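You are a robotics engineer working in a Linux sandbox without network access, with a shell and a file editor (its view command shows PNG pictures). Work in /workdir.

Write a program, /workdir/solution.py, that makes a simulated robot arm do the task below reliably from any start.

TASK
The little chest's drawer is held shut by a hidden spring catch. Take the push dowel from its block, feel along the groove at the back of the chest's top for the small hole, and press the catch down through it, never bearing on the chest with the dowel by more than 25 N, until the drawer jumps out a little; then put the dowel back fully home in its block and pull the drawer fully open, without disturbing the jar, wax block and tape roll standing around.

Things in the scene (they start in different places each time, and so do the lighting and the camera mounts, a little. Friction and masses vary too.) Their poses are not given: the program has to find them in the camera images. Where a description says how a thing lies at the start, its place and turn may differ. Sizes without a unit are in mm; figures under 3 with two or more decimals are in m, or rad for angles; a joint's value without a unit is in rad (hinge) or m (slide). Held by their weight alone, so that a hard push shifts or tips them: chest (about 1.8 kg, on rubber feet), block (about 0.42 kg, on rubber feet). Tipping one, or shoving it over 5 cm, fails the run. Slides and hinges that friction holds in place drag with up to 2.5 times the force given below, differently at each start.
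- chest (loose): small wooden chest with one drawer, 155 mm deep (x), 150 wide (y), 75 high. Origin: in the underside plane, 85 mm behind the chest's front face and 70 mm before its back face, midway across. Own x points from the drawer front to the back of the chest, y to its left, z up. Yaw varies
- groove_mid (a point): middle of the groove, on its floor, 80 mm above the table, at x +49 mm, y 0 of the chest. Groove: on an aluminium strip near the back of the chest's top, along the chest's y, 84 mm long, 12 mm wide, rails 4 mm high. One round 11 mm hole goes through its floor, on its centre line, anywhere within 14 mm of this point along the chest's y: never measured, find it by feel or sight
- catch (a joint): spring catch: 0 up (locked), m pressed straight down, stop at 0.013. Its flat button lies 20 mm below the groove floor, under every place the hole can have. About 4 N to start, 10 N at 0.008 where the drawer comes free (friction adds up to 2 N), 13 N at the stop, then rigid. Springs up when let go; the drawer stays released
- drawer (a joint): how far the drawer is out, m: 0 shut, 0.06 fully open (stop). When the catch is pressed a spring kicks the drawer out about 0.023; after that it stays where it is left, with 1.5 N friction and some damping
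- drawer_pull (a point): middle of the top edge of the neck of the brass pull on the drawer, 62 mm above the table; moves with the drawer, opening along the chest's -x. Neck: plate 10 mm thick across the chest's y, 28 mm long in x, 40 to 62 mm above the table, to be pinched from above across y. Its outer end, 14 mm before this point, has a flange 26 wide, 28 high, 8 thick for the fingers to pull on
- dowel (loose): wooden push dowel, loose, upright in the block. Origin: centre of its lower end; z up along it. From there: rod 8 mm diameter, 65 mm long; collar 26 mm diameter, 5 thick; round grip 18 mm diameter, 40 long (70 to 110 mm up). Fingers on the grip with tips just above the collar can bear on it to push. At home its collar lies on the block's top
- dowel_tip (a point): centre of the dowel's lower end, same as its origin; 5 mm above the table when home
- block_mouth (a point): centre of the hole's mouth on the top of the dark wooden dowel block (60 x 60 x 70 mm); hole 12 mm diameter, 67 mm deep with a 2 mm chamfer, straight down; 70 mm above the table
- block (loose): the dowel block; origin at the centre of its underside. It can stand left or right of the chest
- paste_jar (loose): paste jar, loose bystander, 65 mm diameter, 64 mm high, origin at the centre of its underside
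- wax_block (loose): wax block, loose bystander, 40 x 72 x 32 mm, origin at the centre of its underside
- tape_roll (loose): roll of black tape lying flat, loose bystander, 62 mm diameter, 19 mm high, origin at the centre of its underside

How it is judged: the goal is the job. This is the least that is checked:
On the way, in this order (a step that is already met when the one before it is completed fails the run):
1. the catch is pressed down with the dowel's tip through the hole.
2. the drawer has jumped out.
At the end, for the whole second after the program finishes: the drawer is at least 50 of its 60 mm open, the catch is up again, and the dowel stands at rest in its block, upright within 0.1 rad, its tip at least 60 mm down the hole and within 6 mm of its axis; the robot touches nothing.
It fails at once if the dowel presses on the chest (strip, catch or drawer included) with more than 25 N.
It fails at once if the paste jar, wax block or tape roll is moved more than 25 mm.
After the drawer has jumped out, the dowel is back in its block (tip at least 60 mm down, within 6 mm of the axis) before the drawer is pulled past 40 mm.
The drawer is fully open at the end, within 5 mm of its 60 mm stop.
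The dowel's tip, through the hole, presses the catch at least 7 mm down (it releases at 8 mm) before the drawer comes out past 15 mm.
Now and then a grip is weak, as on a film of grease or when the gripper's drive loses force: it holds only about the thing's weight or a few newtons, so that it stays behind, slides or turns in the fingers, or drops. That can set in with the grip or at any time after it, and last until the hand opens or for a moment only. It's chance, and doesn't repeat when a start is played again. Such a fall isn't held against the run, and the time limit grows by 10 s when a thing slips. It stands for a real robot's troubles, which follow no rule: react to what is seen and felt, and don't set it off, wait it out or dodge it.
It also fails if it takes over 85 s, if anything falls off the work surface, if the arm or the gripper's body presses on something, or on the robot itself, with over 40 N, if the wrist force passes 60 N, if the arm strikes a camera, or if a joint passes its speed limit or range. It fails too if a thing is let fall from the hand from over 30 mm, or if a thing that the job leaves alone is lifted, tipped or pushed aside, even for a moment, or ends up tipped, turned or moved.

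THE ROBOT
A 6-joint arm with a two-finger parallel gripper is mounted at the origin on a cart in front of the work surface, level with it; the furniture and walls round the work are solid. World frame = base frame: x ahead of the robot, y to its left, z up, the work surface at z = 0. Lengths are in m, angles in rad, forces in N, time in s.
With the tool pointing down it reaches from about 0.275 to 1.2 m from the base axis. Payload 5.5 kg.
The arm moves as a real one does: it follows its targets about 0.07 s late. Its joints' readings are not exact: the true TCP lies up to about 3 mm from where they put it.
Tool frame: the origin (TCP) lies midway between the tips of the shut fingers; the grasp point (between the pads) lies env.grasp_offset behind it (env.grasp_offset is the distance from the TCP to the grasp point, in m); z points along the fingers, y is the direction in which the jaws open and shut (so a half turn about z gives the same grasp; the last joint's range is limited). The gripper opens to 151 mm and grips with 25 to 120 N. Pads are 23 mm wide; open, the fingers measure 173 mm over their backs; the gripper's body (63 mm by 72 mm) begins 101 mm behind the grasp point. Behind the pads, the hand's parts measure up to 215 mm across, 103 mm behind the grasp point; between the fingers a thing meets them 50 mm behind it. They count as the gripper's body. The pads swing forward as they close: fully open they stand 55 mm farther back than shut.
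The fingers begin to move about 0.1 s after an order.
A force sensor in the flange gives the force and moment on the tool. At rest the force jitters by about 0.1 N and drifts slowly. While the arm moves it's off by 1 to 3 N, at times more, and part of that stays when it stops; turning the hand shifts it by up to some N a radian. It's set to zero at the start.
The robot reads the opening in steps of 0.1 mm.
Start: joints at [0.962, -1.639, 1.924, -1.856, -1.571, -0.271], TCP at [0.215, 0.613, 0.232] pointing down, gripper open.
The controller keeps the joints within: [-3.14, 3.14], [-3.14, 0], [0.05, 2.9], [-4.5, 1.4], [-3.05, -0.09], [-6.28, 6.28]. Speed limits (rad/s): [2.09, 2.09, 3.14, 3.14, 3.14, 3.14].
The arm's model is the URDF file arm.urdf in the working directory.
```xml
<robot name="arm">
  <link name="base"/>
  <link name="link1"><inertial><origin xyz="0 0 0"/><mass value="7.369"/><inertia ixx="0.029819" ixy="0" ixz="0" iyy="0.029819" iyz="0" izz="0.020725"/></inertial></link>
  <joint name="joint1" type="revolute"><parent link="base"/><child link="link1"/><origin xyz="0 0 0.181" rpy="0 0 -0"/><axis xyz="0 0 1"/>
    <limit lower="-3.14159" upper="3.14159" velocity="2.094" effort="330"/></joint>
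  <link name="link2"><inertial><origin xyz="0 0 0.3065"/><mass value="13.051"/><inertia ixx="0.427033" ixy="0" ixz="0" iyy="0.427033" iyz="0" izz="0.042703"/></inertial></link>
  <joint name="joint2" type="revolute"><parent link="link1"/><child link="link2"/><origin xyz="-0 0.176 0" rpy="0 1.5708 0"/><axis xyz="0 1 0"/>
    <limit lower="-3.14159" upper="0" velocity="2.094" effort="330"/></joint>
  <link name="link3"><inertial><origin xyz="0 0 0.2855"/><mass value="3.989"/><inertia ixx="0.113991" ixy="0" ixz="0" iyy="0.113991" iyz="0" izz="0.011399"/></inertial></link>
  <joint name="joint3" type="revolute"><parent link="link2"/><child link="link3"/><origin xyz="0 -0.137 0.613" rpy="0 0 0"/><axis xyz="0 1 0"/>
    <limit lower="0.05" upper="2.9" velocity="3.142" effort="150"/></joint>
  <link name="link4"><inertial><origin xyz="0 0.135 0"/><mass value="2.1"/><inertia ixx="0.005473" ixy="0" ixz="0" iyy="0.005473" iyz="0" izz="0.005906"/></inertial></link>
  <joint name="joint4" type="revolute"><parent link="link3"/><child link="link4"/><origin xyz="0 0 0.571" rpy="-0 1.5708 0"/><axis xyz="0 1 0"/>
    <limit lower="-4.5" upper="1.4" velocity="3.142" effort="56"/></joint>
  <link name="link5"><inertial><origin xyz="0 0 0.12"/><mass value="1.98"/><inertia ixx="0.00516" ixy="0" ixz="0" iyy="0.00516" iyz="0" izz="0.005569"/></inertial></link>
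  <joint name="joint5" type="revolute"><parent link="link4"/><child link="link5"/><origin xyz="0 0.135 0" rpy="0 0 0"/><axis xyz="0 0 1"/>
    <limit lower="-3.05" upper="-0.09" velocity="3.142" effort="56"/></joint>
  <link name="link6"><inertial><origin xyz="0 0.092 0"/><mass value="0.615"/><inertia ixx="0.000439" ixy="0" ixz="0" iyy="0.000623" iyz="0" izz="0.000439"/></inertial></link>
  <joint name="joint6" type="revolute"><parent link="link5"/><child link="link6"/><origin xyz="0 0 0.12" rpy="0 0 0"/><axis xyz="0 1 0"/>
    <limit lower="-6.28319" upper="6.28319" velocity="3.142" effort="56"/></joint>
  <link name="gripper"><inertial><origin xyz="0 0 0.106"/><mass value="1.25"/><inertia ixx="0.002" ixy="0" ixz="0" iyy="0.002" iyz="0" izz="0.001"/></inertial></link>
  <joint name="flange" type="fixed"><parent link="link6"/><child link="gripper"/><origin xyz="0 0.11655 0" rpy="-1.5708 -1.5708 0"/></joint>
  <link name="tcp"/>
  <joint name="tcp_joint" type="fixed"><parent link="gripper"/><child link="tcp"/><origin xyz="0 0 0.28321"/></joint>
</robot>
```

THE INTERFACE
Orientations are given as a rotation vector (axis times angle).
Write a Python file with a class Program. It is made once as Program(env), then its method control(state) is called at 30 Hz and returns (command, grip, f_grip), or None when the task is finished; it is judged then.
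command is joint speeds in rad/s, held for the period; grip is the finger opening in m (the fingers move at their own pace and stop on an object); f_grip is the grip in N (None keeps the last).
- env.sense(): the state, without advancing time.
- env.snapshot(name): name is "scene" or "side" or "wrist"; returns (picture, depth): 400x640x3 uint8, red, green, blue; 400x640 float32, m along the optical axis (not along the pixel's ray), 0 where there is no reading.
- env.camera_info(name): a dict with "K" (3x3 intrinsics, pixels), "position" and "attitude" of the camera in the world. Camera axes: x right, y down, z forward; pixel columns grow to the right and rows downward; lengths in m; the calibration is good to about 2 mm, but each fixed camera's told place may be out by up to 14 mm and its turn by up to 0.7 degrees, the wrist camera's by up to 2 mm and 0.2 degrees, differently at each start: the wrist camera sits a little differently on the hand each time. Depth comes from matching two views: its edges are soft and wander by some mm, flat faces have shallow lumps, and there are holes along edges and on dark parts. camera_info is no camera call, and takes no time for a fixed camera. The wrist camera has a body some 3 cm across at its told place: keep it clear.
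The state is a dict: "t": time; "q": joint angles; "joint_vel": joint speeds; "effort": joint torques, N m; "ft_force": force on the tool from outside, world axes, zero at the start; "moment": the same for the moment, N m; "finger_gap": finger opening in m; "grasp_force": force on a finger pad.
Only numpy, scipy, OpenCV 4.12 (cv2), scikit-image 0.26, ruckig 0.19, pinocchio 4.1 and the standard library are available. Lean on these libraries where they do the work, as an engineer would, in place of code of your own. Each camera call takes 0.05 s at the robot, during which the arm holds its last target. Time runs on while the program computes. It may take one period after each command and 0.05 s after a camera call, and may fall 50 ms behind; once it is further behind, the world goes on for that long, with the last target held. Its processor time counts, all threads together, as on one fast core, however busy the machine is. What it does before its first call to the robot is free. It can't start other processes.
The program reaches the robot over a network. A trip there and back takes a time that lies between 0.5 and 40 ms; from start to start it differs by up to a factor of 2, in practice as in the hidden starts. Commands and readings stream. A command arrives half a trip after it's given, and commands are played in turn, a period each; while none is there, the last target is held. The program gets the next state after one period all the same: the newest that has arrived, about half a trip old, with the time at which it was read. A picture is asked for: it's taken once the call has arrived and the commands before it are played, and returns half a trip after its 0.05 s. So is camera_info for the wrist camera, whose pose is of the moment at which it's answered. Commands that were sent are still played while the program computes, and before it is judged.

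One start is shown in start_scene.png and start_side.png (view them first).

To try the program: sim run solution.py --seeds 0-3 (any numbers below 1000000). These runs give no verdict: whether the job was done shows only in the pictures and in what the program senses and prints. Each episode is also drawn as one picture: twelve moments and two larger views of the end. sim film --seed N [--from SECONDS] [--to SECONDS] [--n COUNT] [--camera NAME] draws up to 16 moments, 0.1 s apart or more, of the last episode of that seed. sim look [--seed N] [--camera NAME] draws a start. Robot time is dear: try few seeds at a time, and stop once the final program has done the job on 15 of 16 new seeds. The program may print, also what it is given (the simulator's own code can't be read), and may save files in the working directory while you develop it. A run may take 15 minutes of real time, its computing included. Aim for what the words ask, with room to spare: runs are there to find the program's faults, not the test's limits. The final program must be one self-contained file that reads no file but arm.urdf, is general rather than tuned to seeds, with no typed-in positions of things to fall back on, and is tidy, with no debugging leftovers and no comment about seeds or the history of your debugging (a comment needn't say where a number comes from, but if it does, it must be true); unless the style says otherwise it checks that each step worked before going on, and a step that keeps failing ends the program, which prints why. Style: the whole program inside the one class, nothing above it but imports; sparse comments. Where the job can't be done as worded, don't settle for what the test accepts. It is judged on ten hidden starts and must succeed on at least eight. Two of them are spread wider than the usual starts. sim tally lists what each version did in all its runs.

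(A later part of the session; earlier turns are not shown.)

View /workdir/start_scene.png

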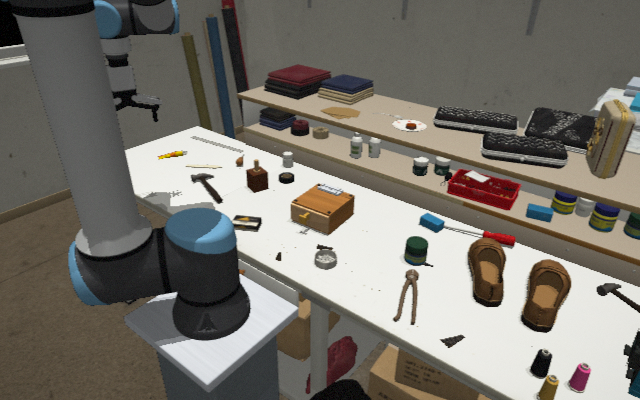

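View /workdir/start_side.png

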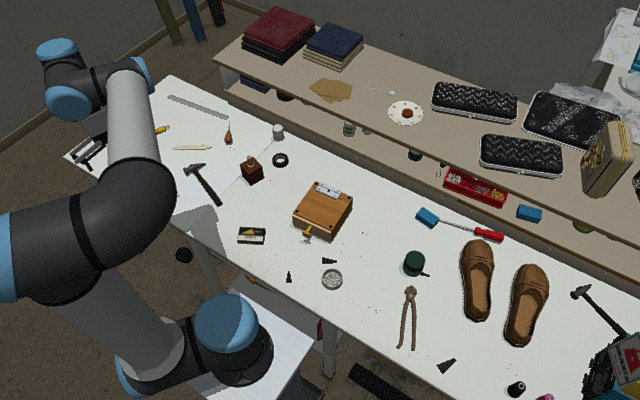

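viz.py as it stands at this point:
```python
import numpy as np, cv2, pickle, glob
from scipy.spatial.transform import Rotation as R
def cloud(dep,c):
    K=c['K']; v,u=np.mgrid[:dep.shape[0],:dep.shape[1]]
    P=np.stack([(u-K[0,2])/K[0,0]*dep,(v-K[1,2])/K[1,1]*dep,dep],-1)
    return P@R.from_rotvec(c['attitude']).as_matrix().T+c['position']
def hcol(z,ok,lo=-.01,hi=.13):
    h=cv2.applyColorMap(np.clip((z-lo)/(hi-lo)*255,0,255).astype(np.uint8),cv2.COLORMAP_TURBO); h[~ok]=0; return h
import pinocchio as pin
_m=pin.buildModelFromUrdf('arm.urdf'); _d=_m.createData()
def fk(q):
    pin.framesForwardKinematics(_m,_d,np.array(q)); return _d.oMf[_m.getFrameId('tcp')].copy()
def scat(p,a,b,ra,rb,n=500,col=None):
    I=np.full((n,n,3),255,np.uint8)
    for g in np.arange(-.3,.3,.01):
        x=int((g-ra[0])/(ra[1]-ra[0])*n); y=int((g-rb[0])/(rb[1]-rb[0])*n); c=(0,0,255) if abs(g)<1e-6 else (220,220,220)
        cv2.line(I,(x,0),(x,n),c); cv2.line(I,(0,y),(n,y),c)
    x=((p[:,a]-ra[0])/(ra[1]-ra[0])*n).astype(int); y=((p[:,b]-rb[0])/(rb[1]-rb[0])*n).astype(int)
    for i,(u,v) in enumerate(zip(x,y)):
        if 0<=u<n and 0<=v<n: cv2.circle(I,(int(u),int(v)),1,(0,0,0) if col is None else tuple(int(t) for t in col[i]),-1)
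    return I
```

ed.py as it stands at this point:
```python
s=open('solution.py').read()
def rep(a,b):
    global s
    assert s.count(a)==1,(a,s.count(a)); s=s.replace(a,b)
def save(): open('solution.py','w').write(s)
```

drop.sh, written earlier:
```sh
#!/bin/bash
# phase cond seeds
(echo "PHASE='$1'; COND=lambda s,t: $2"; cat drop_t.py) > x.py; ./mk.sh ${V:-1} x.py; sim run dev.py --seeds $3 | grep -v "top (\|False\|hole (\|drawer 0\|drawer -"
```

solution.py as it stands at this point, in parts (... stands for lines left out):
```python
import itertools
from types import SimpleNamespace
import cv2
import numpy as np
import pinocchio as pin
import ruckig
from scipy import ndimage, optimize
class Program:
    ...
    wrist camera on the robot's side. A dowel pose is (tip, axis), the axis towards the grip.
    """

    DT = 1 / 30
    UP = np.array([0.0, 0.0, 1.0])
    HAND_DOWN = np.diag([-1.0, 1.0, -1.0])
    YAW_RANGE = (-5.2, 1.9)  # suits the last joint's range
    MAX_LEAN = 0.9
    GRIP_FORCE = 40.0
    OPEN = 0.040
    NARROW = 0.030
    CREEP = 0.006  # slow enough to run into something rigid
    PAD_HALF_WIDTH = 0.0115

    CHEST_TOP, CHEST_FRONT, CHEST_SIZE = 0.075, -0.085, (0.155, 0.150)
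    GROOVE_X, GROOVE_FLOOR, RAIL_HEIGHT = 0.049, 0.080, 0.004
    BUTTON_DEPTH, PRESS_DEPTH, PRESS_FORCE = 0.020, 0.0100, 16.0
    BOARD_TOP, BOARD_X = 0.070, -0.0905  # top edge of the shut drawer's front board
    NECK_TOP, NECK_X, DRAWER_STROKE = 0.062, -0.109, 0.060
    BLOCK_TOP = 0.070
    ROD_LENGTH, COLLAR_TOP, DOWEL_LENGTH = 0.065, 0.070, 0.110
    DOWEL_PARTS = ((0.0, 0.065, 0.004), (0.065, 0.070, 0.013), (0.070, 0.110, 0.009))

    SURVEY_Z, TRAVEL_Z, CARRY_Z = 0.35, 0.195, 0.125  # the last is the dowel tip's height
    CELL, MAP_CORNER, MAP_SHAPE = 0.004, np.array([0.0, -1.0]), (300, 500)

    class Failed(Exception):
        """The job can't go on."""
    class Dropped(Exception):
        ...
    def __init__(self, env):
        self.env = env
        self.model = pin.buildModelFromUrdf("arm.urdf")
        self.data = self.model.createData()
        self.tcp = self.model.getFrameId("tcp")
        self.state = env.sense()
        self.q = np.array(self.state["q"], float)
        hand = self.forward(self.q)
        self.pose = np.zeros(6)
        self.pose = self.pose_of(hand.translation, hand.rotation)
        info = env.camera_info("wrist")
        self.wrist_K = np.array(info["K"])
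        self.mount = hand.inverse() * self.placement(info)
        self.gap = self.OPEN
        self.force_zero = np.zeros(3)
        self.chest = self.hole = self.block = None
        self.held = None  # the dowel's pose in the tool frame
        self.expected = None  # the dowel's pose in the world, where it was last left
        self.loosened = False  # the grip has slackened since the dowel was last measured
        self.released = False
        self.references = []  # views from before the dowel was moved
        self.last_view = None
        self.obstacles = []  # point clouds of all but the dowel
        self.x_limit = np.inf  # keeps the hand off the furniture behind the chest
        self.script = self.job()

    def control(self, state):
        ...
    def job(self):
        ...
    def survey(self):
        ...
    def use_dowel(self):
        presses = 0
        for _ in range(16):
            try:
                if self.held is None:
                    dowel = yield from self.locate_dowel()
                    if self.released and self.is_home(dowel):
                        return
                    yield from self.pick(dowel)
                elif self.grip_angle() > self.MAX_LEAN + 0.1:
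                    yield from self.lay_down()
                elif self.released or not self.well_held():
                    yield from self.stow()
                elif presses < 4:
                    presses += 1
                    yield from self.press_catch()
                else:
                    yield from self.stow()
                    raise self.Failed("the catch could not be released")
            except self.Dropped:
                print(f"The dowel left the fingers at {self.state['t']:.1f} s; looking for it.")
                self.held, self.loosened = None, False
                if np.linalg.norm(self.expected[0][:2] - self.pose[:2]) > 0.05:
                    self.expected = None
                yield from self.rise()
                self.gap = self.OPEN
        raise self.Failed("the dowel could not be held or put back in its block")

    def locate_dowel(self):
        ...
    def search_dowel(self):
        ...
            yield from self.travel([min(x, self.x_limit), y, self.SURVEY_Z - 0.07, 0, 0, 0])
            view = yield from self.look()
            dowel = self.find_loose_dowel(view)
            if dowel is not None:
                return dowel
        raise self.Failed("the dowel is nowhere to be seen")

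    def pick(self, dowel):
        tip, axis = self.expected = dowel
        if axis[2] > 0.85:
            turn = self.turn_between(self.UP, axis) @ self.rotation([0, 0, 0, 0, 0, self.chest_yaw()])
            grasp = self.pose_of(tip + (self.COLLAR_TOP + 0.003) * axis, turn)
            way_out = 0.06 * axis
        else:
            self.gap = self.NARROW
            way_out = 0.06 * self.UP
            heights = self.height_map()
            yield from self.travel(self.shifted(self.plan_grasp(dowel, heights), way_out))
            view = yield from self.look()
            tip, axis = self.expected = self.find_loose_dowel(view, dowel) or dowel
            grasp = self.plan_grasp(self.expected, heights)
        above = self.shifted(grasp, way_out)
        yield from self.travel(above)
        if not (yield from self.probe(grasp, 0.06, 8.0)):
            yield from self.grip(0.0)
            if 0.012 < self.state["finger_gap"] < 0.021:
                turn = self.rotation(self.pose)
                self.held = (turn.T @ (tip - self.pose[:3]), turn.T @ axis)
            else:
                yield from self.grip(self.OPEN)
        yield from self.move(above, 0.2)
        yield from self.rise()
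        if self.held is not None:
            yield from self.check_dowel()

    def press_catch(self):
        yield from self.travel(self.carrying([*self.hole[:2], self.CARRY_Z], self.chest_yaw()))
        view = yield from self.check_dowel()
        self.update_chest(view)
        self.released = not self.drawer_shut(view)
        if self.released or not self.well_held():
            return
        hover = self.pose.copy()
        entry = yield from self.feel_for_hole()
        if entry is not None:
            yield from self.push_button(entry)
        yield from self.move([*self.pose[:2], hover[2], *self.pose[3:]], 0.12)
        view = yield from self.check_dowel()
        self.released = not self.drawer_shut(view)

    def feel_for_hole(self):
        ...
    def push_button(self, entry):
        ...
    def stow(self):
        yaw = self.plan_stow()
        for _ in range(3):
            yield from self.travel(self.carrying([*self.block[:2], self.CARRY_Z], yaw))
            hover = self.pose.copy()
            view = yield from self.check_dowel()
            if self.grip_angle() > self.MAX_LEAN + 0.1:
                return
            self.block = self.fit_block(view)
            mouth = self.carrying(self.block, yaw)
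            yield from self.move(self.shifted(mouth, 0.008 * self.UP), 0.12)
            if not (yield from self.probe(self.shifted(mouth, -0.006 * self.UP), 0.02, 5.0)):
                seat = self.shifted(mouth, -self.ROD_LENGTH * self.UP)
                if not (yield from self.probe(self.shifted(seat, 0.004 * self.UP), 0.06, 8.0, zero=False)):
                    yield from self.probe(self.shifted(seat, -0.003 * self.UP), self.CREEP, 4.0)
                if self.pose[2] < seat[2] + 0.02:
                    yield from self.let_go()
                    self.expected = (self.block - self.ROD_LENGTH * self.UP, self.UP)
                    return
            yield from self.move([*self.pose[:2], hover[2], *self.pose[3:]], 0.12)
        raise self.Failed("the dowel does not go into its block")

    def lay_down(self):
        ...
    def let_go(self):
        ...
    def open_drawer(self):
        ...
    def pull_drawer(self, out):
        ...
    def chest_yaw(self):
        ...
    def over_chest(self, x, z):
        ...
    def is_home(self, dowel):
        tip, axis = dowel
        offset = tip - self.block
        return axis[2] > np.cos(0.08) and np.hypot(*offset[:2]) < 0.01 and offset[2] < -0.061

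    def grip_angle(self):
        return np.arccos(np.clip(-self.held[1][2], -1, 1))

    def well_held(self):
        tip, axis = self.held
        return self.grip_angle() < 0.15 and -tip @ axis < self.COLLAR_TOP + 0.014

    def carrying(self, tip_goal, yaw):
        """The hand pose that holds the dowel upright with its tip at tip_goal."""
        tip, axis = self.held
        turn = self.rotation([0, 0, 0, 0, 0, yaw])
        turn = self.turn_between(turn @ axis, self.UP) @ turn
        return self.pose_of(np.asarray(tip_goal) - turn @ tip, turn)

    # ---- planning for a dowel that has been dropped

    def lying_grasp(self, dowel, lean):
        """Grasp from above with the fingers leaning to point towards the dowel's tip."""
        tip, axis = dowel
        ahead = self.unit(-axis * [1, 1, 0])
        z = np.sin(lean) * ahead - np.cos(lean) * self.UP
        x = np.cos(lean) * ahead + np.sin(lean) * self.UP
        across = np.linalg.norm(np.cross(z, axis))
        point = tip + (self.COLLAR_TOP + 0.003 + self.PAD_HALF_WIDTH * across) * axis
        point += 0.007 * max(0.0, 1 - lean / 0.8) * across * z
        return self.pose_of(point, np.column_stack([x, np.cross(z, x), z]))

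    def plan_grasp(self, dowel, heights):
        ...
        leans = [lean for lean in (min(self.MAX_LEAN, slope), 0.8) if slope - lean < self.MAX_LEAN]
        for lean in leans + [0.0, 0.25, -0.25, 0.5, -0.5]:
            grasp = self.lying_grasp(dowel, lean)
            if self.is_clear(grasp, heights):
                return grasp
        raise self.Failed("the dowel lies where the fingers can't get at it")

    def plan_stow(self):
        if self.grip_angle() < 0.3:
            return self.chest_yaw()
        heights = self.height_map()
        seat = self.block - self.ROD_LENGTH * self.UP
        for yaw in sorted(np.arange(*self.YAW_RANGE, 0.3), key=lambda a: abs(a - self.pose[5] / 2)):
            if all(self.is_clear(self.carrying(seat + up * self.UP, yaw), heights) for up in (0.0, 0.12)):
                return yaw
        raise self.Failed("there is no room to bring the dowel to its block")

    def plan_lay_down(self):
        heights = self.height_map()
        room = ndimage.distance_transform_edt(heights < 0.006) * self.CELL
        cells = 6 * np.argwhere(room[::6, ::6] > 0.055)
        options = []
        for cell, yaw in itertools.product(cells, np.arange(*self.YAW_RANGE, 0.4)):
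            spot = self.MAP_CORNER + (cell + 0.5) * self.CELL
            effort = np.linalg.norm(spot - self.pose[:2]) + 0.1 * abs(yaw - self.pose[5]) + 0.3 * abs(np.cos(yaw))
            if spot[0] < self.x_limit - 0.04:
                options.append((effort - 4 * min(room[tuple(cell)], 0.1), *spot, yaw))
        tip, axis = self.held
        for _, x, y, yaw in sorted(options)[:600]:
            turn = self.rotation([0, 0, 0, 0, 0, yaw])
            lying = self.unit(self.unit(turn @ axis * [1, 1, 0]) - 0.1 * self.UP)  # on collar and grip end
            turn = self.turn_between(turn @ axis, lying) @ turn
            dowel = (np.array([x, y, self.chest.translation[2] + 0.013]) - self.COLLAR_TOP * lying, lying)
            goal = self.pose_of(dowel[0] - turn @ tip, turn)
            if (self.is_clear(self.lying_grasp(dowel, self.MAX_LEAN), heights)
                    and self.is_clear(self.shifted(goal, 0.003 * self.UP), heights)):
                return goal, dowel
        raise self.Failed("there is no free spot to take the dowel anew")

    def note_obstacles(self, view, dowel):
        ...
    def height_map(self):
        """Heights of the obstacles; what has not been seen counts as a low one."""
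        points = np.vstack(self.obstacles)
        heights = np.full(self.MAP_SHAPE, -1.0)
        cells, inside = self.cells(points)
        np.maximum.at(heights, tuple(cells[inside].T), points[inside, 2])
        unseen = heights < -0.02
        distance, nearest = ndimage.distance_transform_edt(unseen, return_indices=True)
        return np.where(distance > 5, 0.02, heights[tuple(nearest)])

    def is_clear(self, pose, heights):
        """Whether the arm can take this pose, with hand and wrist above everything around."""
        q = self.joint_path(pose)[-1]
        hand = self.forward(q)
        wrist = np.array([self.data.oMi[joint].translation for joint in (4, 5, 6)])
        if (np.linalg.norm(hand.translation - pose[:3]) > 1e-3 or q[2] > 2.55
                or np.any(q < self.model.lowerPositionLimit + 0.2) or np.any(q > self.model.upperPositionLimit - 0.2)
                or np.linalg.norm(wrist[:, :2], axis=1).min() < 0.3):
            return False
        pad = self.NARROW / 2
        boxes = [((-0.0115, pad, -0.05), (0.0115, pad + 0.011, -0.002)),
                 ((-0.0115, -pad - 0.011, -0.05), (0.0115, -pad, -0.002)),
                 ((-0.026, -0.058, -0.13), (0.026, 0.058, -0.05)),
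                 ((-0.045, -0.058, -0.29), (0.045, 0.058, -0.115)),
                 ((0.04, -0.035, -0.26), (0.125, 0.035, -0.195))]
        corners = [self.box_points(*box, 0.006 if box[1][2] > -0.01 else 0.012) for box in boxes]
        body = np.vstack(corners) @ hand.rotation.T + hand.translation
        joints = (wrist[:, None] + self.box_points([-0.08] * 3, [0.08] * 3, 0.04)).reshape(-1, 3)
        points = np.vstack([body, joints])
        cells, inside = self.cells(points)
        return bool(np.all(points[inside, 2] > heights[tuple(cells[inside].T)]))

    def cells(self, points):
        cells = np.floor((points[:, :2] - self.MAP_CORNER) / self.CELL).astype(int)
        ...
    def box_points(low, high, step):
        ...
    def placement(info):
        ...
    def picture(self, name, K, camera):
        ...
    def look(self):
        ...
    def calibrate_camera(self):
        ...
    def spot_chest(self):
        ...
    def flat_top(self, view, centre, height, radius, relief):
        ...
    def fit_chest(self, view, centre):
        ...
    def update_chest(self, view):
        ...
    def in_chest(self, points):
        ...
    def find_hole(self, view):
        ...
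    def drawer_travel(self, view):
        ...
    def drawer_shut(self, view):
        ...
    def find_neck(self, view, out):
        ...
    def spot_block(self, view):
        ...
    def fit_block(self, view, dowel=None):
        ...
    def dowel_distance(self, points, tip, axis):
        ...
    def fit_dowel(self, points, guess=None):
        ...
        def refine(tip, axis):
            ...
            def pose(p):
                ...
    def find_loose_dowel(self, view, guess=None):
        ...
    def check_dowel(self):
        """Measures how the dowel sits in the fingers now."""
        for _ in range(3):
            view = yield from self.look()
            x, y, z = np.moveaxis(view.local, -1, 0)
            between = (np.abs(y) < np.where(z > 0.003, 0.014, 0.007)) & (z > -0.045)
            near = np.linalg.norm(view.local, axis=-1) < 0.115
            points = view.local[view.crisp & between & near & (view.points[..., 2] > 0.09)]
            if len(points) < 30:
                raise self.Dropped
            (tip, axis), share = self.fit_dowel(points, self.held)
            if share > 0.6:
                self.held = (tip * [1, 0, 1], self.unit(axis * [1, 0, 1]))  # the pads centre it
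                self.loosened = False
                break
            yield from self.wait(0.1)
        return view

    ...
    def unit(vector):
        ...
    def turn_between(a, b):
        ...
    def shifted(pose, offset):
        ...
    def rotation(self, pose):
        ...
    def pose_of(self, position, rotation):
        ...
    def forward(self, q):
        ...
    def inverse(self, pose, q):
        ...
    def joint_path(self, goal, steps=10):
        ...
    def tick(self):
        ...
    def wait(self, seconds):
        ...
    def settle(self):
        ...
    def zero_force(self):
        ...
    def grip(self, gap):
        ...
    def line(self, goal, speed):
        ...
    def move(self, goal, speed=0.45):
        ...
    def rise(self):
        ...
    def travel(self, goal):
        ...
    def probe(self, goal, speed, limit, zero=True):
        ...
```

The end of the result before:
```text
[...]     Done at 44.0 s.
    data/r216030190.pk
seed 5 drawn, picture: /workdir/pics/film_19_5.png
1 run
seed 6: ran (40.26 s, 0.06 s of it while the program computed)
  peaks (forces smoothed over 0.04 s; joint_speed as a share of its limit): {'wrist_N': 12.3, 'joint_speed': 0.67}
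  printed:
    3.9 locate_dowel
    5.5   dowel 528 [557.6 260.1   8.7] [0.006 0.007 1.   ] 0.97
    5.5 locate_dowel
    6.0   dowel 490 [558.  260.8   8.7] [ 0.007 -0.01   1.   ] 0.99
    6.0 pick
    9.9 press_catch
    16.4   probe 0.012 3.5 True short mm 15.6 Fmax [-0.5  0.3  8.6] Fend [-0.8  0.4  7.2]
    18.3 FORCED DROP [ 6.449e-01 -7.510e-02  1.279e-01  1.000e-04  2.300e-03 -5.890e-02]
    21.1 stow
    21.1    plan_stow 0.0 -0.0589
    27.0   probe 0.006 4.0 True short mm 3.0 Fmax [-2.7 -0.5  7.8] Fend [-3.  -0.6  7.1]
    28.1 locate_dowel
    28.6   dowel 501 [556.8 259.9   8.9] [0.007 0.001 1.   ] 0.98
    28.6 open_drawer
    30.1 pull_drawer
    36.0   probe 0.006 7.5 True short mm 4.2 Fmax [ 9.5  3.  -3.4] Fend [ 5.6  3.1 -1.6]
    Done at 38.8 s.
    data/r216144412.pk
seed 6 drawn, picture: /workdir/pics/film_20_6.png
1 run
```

```bash
cd /workdir; V=0 ./drop.sh press_catch "t>0.55" 7,9 ; V=0 ./drop.sh stow "t>0.15" 2,10; V=0 ./drop.sh stow "t>0.85" 12
```

```text
seed 7: ran (76.98 s, 0.33 s of it while the program computed)
  peaks (forces smoothed over 0.04 s; joint_speed as a share of its limit): {'wrist_N': 11.84, 'joint_speed': 0.71}
  printed:
    3.7 locate_dowel
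    5.5 locate_dowel
    6.1 pick
    9.9 press_catch
    10.5 FORCED DROP [ 0.5458 -0.2466  0.1979 -0.0018  0.0219 -0.1355]
    The dowel left the fingers at 11.0 s; looking for it.
    11.0 locate_dowel
    11.0 search_dowel
    13.0 pick
    13.0    plan_grasp 0.01 [ 0.5756 -0.0678  0.0055  0.      0.      1.4163]
    16.3    plan_grasp 0.0 [ 0.5753 -0.067   0.0056  0.      0.      1.4285]
    20.1 lay_down
    20.1    plan_lay_down 0.19 [ 4.816e-01 -1.683e-01  6.700e-03 -5.000e-04 -0.000e+00  1.600e+00]
    25.0 pick
    25.0    plan_grasp 0.0 [ 0.4817 -0.171   0.0136 -0.8996 -0.0263  1.6   ]
    28.1    plan_grasp 0.01 [ 0.4816 -0.1718  0.0131 -0.8996 -0.0281  1.602 ]
    31.9 stow
    31.9    plan_stow 0.11 0.8
    39.2   probe 0.006 4.0 True short mm 3.4 Fmax [-2.2  1.3  8.8] Fend [-1.7  1.4  6. ]
    40.3 locate_dowel
    43.1 pick
    47.0 press_catch
    53.8   probe 0.012 3.5 True short mm 16.2 Fmax [-1.3  0.2  8.6] Fend [-1.6  0.4  6.2]
    57.5 stow
    57.5    plan_stow 0.0 -0.1362
    63.5   probe 0.006 4.0 True short mm 3.6 Fmax [-1.8  2.1  8.6] Fend [-1.6  1.6  6. ]
    64.6 locate_dowel
    65.1 open_drawer
    67.0 pull_drawer
    72.7   probe 0.006 7.5 True short mm 4.4 Fmax [ 7.9 -1.4 -6.2] Fend [ 3.  -0.9 -1.4]
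    Done at 75.5 s.
    data/r216342060.pk
seed 9: ran (17.12 s, 0.12 s of it while the program computed)
  peaks (forces smoothed over 0.04 s; joint_speed as a share of its limit): {'wrist_N': 7.19, 'joint_speed': 0.7}
  printed:
    3.7 locate_dowel
    5.2 locate_dowel
    5.7 pick
    9.5 press_catch
    10.1 FORCED DROP [ 0.533   0.2475  0.1982 -0.0063 -0.0142  0.1305]
    The dowel left the fingers at 10.6 s; looking for it.
    10.6 locate_dowel
    10.6 search_dowel
    12.7 pick
    12.7    plan_grasp 0.01 [ 0.5861  0.1702  0.0648  0.      0.     -1.3067]
    Stopped at 15.8 s: the dowel lies where the fingers can't get at it
    data/r216203937.pk
seed 7 drawn, picture: /workdir/pics/film_22_7.png
seed 9 drawn, picture: /workdir/pics/film_22_9.png
2 run
seed 2: ran (27.53 s, 0.16 s of it while the program computed)
  peaks (forces smoothed over 0.04 s; joint_speed as a share of its limit): {'wrist_N': 12.18, 'joint_speed': 0.67}
  printed:
    3.8 locate_dowel
    5.3 locate_dowel
    5.8 pick
    The dowel left the fingers at 8.7 s; looking for it.
    8.7 locate_dowel
    9.2 pick
    13.0 press_catch
    19.5   probe 0.012 3.5 True short mm 15.6 Fmax [-0.4  0.6  8.5] Fend [-0.4  0.8  6.9]
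    23.3 stow
    23.3    plan_stow 0.0 -0.2129
    23.4 FORCED DROP [ 0.6697 -0.0129  0.1985 -0.001  -0.0047 -0.2129]
    The dowel left the fingers at 23.9 s; looking for it.
    23.9 locate_dowel
    23.9 search_dowel
    26.1 pick
    Stopped at 26.1 s: the dowel lies where the fingers can't get at it
    data/r216442929.pk
seed 10: ran (23.91 s, 0.09 s of it while the program computed)
  peaks (forces smoothed over 0.04 s; joint_speed as a share of its limit): {'wrist_N': 12.61, 'joint_speed': 0.7}
  printed:
    4.0 locate_dowel
    5.2 locate_dowel
    5.8 pick
    9.6 press_catch
    15.9   probe 0.012 3.5 True short mm 15.6 Fmax [-0.5  0.8  8.5] Fend [-0.7  0.3  7.2]
    19.7 stow
    19.7    plan_stow 0.0 -0.1887
    19.9 FORCED DROP [ 6.046e-01 -1.278e-01  1.984e-01 -3.000e-04 -1.300e-03 -1.887e-01]
    The dowel left the fingers at 20.3 s; looking for it.
    20.3 locate_dowel
    20.3 search_dowel
    22.4 pick
    Stopped at 22.4 s: the dowel lies where the fingers can't get at it
    data/r216407650.pk
seed 2 drawn, picture: /workdir/pics/film_24_2.png
seed 10 drawn, picture: /workdir/pics/film_24_10.png
2 run
seed 12: ran (33.21 s)
  peaks (forces smoothed over 0.04 s; joint_speed as a share of its limit): {'wrist_N': 11.87, 'joint_speed': 0.7}
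  printed:
    3.8 locate_dowel
    5.1 locate_dowel
    5.7 pick
    9.6 press_catch
    15.9   probe 0.012 3.5 True short mm 15.6 Fmax [-1.3  0.2  7.9] Fend [-1.3  0.3  6.1]
    19.7 stow
    19.7    plan_stow 0.0 -0.1638
    20.6 FORCED DROP [ 0.5797 -0.1713  0.198   0.0021  0.0128 -0.1638]
    The dowel left the fingers at 21.0 s; looking for it.
    21.0 locate_dowel
    21.8 open_drawer
    23.1 pull_drawer
    29.0   probe 0.006 7.5 True short mm 4.0 Fmax [ 9.3  1.1 -5.5] Fend [ 5.9  1.3 -2.8]
    Done at 31.8 s.
    data/r216523741.pk
seed 12 drawn, picture: /workdir/pics/film_25_12.png
1 run
```

```bash
cd /workdir; python -c "
from viz import *
rows=[]
for f in ('r216203937','r216442929','r216407650'):
    sh,log=pickle.load(open(f'data/{f}.pk','rb'))
    rows.append(np.hstack([s['im'][...,::-1] for s in sh[-2:]])); print(sh[-1]['expected'])
cv2.imwrite('m.png',np.vstack(rows))"
```

View /workdir/m.png

```text
(array([0.57393576, 0.21500861, 0.00414532]), array([ 0.15217945, -0.56266257,  0.81255907]))
(array([ 0.51242683, -0.17903885,  0.02041997]), array([ 0.82366986,  0.55903753, -0.09510516]))
(array([ 0.60652931, -0.36648961,  0.02006946]), array([-0.29741094,  0.94994938, -0.09561857]))
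```

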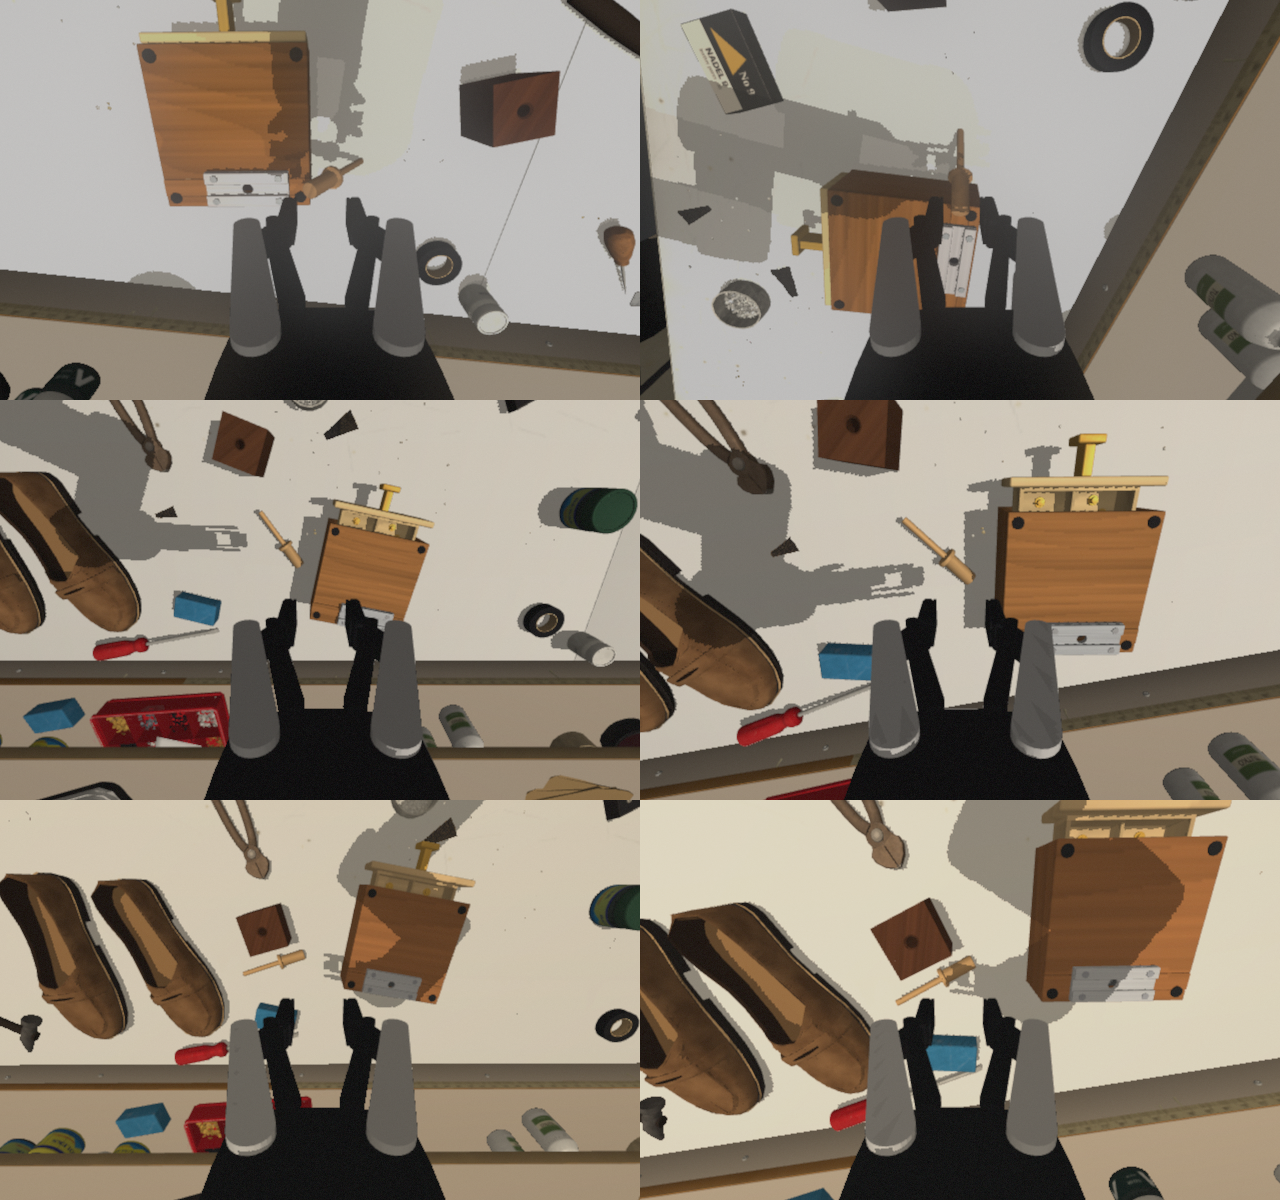

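```bash
cd /workdir; python - <<'E'
import ed
from ed import *
a=ed.s.index("    def pick(self, dowel):"); b=ed.s.index("    def press_catch")
ed.s=ed.s[:a]+'''    def pick(self, dowel):
        self.expected = dowel
        if self.is_home(dowel):
            grasp, above = self.upright_grasp(dowel, 0.0)
        else:
            self.gap = self.NARROW
            heights = self.height_map()
            plan = self.plan_grasp(dowel, heights)
            if plan is None:
                raise self.Failed("the dowel lies where the fingers can't get at it")
            yield from self.travel(plan[1])
            view = yield from self.look()
            self.expected = dowel = self.find_loose_dowel(view, dowel) or dowel
            grasp, above = self.plan_grasp(dowel, heights) or plan
        yield from self.travel(above)
        if not (yield from self.probe(grasp, 0.06, 8.0)):
            yield from self.grip(0.0)
            if 0.004 < self.state["finger_gap"] < 0.021:
                turn = self.rotation(self.pose)
                self.held = (turn.T @ (dowel[0] - self.pose[:3]), turn.T @ dowel[1])
            else:
                yield from self.grip(self.NARROW)
        yield from self.move(above, 0.2)
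        yield from self.rise()
        if self.held is not None:
            yield from self.check_dowel()

'''+ed.s[b:]
a=ed.s.index("    def lying_grasp"); b=ed.s.index("    def plan_stow")
ed.s=ed.s[:a]+'''    def upright_grasp(self, dowel, spare):
        """The grasp along a standing dowel, spare above the usual place, and the pose before it."""
        tip, axis = dowel
        turn = self.turn_between(self.UP, axis) @ self.rotation([0, 0, 0, 0, 0, self.chest_yaw()])
        grasp = self.pose_of(tip + (self.GRIP_AT + spare) * axis, turn)
        return grasp, self.shifted(grasp, 0.06 * axis)

    def lying_grasp(self, dowel, angle, along, roll=0.0):
        """The grasp with the fingers at an angle to the dowel, and the pose before it."""
        tip, axis = dowel
        under = pin.exp3(roll * axis) @ self.unit(axis[2] * axis - self.UP)
        z = np.sin(angle) * under - np.cos(angle) * axis
        x = -np.cos(angle) * under - np.sin(angle) * axis
        y = np.cross(z, x)
        reach = np.clip(0.0085 - self.PAD_HALF_WIDTH * abs(np.cos(angle)) - 0.02 * abs(roll), 0.0, 0.007)
        point = tip + (along + self.PAD_HALF_WIDTH * np.sin(angle)) * axis + reach * under
        grasp = self.pose_of(point, np.column_stack([x, y, z]))
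        return grasp, self.shifted(grasp, 0.06 * self.unit(self.UP - y[2] * y))

    def grasps(self, dowel):
        """Grasps from the most to the least useful; the later ones only serve to move the dowel."""
        if dowel[1][2] > 0.85:
            yield from (self.upright_grasp(dowel, spare) for spare in (0.0, 0.008, 0.018))
        rolls = (0.0, 0.15, -0.15, 0.3, -0.3)
        on_grip = (self.GRIP_AT, self.GRIP_AT + 0.008, self.GRIP_AT + 0.016)
        on_rod = (0.036, 0.022, 0.008, -0.002)
        for angles, places in (((0.0, 0.4, 0.6, self.SLANT, self.MAX_LEAN), on_grip),
                               ((1.67, 1.4, 1.15, 1.9, 2.15), on_grip + on_rod),
                               ((0.9, 0.6), on_rod)):
            for along, roll, angle in itertools.product(places, rolls, angles):
                yield self.lying_grasp(dowel, angle, along, roll)

    def plan_grasp(self, dowel, heights):
        for grasp, above in self.grasps(dowel):
            if all(self.is_clear(pose, heights) for pose in np.linspace(grasp, above, 4)):
                return grasp, above
        return None

'''+ed.s[b:]
rep("self.lying_grasp(dowel, self.MAX_LEAN), heights)","self.lying_grasp(dowel, self.SLANT, self.GRIP_AT)[0], heights)")
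a=ed.s.index("    def is_clear"); b=ed.s.index("    def cells")
ed.s=ed.s[:a]+'''    def is_clear(self, pose, heights):
        """Whether the arm can take this pose, with hand and wrist above everything around."""
        if np.hypot(pose[3], pose[4]) > self.MAX_LEAN + 0.05:
            return False
        if not self.is_above(self.hand_shape @ self.rotation(pose).T + pose[:3], heights):
            return False
        q = self.joint_path(pose)[-1]
        reached = np.linalg.norm(self.forward(q).translation - pose[:3]) < 1e-3
        in_range = np.all((q > self.model.lowerPositionLimit + 0.2) & (q < self.model.upperPositionLimit - 0.2))
        wrist = np.array([self.data.oMi[joint].translation for joint in (4, 5, 6)])
        housings = (wrist[:, None] + self.box_points([-0.08] * 3, [0.08] * 3, 0.04)).reshape(-1, 3)
        off_base = q[2] < 2.55 and np.linalg.norm(wrist[:, :2], axis=1).min() > 0.3
        return reached and in_range and off_base and self.is_above(housings, heights)

    def is_above(self, points, heights):
        cells, inside = self.cells(points)
        return np.all(points[inside, 2] > heights[tuple(cells[inside].T)])

'''+ed.s[b:]
rep("""        return np.where(distance > 5, 0.02, heights[tuple(nearest)])
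""","""        heights = np.where(distance > 5, 0.02, heights[tuple(nearest)])
        table = self.chest.translation[2]
        return np.where(np.abs(heights - table) < 0.005, table + 0.001, heights)
""")
rep("edt(heights < 0.006)","edt(np.abs(heights - self.chest.translation[2]) < 0.005)")
rep("""    MAX_LEAN = 0.9
""","""    MAX_LEAN = 0.9
    SLANT = 0.8  # between the fingers and a dowel taken off the table, to be stood up
""")
rep("""    PAD_HALF_WIDTH = 0.0115
""","""    PAD_HALF_WIDTH = 0.0115
    HAND_BOXES = (((-0.0115, 0.014, -0.045), (0.0115, 0.026, -0.002)),  # opened to NARROW, tool frame
                  ((-0.0115, -0.026, -0.045), (0.0115, -0.014, -0.002)),
                  ((-0.015, -0.039, -0.065), (0.015, 0.039, -0.043)),
                  ((-0.023, -0.053, -0.13), (0.023, 0.053, -0.06)),
                  ((-0.045, -0.058, -0.29), (0.045, 0.058, -0.115)),
                  ((0.04, -0.035, -0.26), (0.125, 0.035, -0.195)))
""")
rep("""    DOWEL_PARTS =""","""    GRIP_AT = 0.073  # from the dowel's tip to the fingertips
    DOWEL_PARTS =""")
rep("""        self.gap = self.OPEN
        self.force_zero""","""        self.hand_shape = np.vstack([self.box_points(low, high, 0.006 if high[2] > -0.1 else 0.015)
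                                     for low, high in self.HAND_BOXES])
        self.gap = self.OPEN
        self.force_zero""")
rep("""                elif self.grip_angle() > self.MAX_LEAN + 0.1:
""","""                elif not self.can_stow():
""")
rep("""            if self.grip_angle() > self.MAX_LEAN + 0.1:
                return
""","""            if not self.can_stow():
                return
""")
rep("""    def well_held(self):
        tip, axis = self.held
        return self.grip_angle() < 0.15 and -tip @ axis < self.COLLAR_TOP + 0.014
""","""    def grip_place(self):
        tip, axis = self.held
        return -tip @ axis

    def can_stow(self):
        return self.grip_angle() < self.MAX_LEAN + 0.04 and self.grip_place() > self.ROD_LENGTH

    def well_held(self):
        return self.can_stow() and self.grip_angle() < 0.15 and self.grip_place() < self.GRIP_AT + 0.011
""")
rep("""            between = (np.abs(y) < np.where(z > 0.003, 0.014, 0.007)) & (z > -0.045)
            near = np.linalg.norm(view.local, axis=-1) < 0.115
            points = view.local[view.crisp & between & near & (view.points[..., 2] > 0.09)]
            if len(points) < 30:
                raise self.Dropped
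            (tip, axis), share = self.fit_dowel(points, self.held)
            if share > 0.6:
                self.held = (tip * [1, 0, 1], self.unit(axis * [1, 0, 1]))  # the pads centre it
                self.loosened = False
                break
""","""            pads = (z < 0.003) & (np.abs(x) < 0.0145) & (np.abs(y) > self.state["finger_gap"] / 2 - 0.001)
            between = (np.abs(y) < 0.014) & (z > -0.035) & (np.hypot(x, z) < 0.115)
            points = view.local[view.crisp & between & ~pads & (view.points[..., 2] > 0.095)]
            if len(points) > 30:
                (tip, axis), share = self.fit_dowel(points, self.held)
                if share > 0.6:
                    self.held = (tip * [1, 0, 1], self.unit(axis * [1, 0, 1]))  # the pads centre it
                    self.loosened = False
                    break
""")
rep("(z > -0.035) & (np.hypot","(z > -0.04) & (np.hypot")
rep("""        \"\"\"Puts a dowel that is held crosswise on a free spot, turned to suit a leaning grasp.\"\"\"""","""        \"\"\"Puts a badly held dowel on a free spot and takes it again with a leaning hand.\"\"\"""")
ed.save()
E
cat > off.py <<'E'
import sys,time
from viz import *
from types import SimpleNamespace as NS
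from solution import Program
def load(f):
    sh,log=pickle.load(open(f,'rb')); w=[s for s in sh if s['name']=='wrist']
    class Env:
        def sense(s): return dict(log[0][0])
        def camera_info(s,n):
            r=[x for x in sh if x['name']==n][0]; return dict(K=r['K'],position=r['cam'][:3,3],attitude=pin.log3(r['cam'][:3,:3]))
        def snapshot(s,n): return s.cur['im'],s.cur['depth']
    e=Env(); P=Program(e); e.cur=sh[0]; P.centre=P.spot_chest()
    def view(r):
        e.cur=r; P.mount=pin.SE3(r['mount']); P.q=r['q']; P.state=dict(P.state,q=r['q'],finger_gap=.016); h=fk(r['q']); P.pose=P.pose_of(h.translation,h.rotation)
        P.settle=lambda:iter(())
        try: next(P.look())
        except StopIteration as x: return x.value
    return P,w,view
if __name__=='__main__':
  for f in sys.argv[1:]:
    P,w,view=load(f); L=w[-1]; P.chest=pin.SE3(L['chest']); P.block=L['block']; P.released=L['released']
    P.references=[view(r) for r in w[1:4]]
    for v in P.references: P.note_obstacles(v,w[4]['expected'])
    r=[r for r in w if r['phase']=='search_dowel'][-1]; v=view(r); d=P.find_loose_dowel(v,r['expected']); P.note_obstacles(v,d)
    t=time.time(); H=P.height_map(); pl=P.plan_grasp(d,H); print(f,P.x_limit,d,time.time()-t)
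    if pl:
        Rr=P.rotation(pl[0]); P.held=(Rr.T@(d[0]-pl[0][:3]),Rr.T@d[1]); print(pl[0].round(3),P.grip_angle(),P.grip_place())
        P.pose=pl[1]; P.q=P.joint_path(pl[1])[-1]; t=time.time()
        print(P.plan_stow() if P.can_stow() else P.plan_lay_down(),time.time()-t)
E
python off.py data/r216203937.pk data/r216442929.pk data/r216407650.pk data/r215728857.pk
```

```text
data/r216203937.pk 0.71792525 (array([0.57393576, 0.21500861, 0.00414532]), array([ 0.15217945, -0.56266257,  0.81255907])) 0.09385561943054199
[ 0.586  0.17   0.069  0.021  0.006 -1.307] 0.6 0.0794933884440429
-0.7000000000000028 0.07262659072875977
data/r216442929.pk 0.73659027 (array([ 0.51310663, -0.17837182,  0.02128964]), array([ 0.82773237,  0.55167125, -0.10255709])) 0.1218564510345459
[ 0.582 -0.132  0.008  0.126 -0.188  0.588] 1.9 0.0838824510084052
(array([ 0.55361055, -0.24066798,  0.00923335,  0.22943715,  0.00670231,
        1.6       ]), (array([ 0.55603382, -0.3236229 ,  0.02233841]), array([-0.02905461,  0.99461291, -0.09950372]))) 0.13500285148620605
data/r216407650.pk 0.71871024 (array([ 0.60762368, -0.36606637,  0.02103113]), array([-0.30046702,  0.94823473, -0.10281277])) 0.10849714279174805
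[ 0.582 -0.286  0.011 -0.089  0.285  1.847] 1.67 0.0844434585228171
(array([ 6.49584305e-01,  7.22302807e-02,  1.17031828e-02, -4.64781020e-04,
       -1.35771730e-05,  1.60000000e+00]), (array([ 0.65203382, -0.0116229 ,  0.02145989]), array([-0.02905461,  0.99461291, -0.09950372]))) 0.11779308319091797
data/r215728857.pk 0.729892 (array([ 0.65903065, -0.18307894,  0.02319416]), array([ 0.38381329,  0.91746103, -0.10465476])) 0.10299158096313477
[ 0.691 -0.106  0.007 -0.005  0.002  1.175] 1.67 0.08444345852281707
(array([ 6.01600689e-01, -1.92330579e-01,  7.92345929e-03, -4.64781020e-04,
       -1.35771730e-05,  1.60000000e+00]), (array([ 0.60403382, -0.2756229 ,  0.02329116]), array([-0.02905461,  0.99461291, -0.09950372]))) 0.10992670059204102
```

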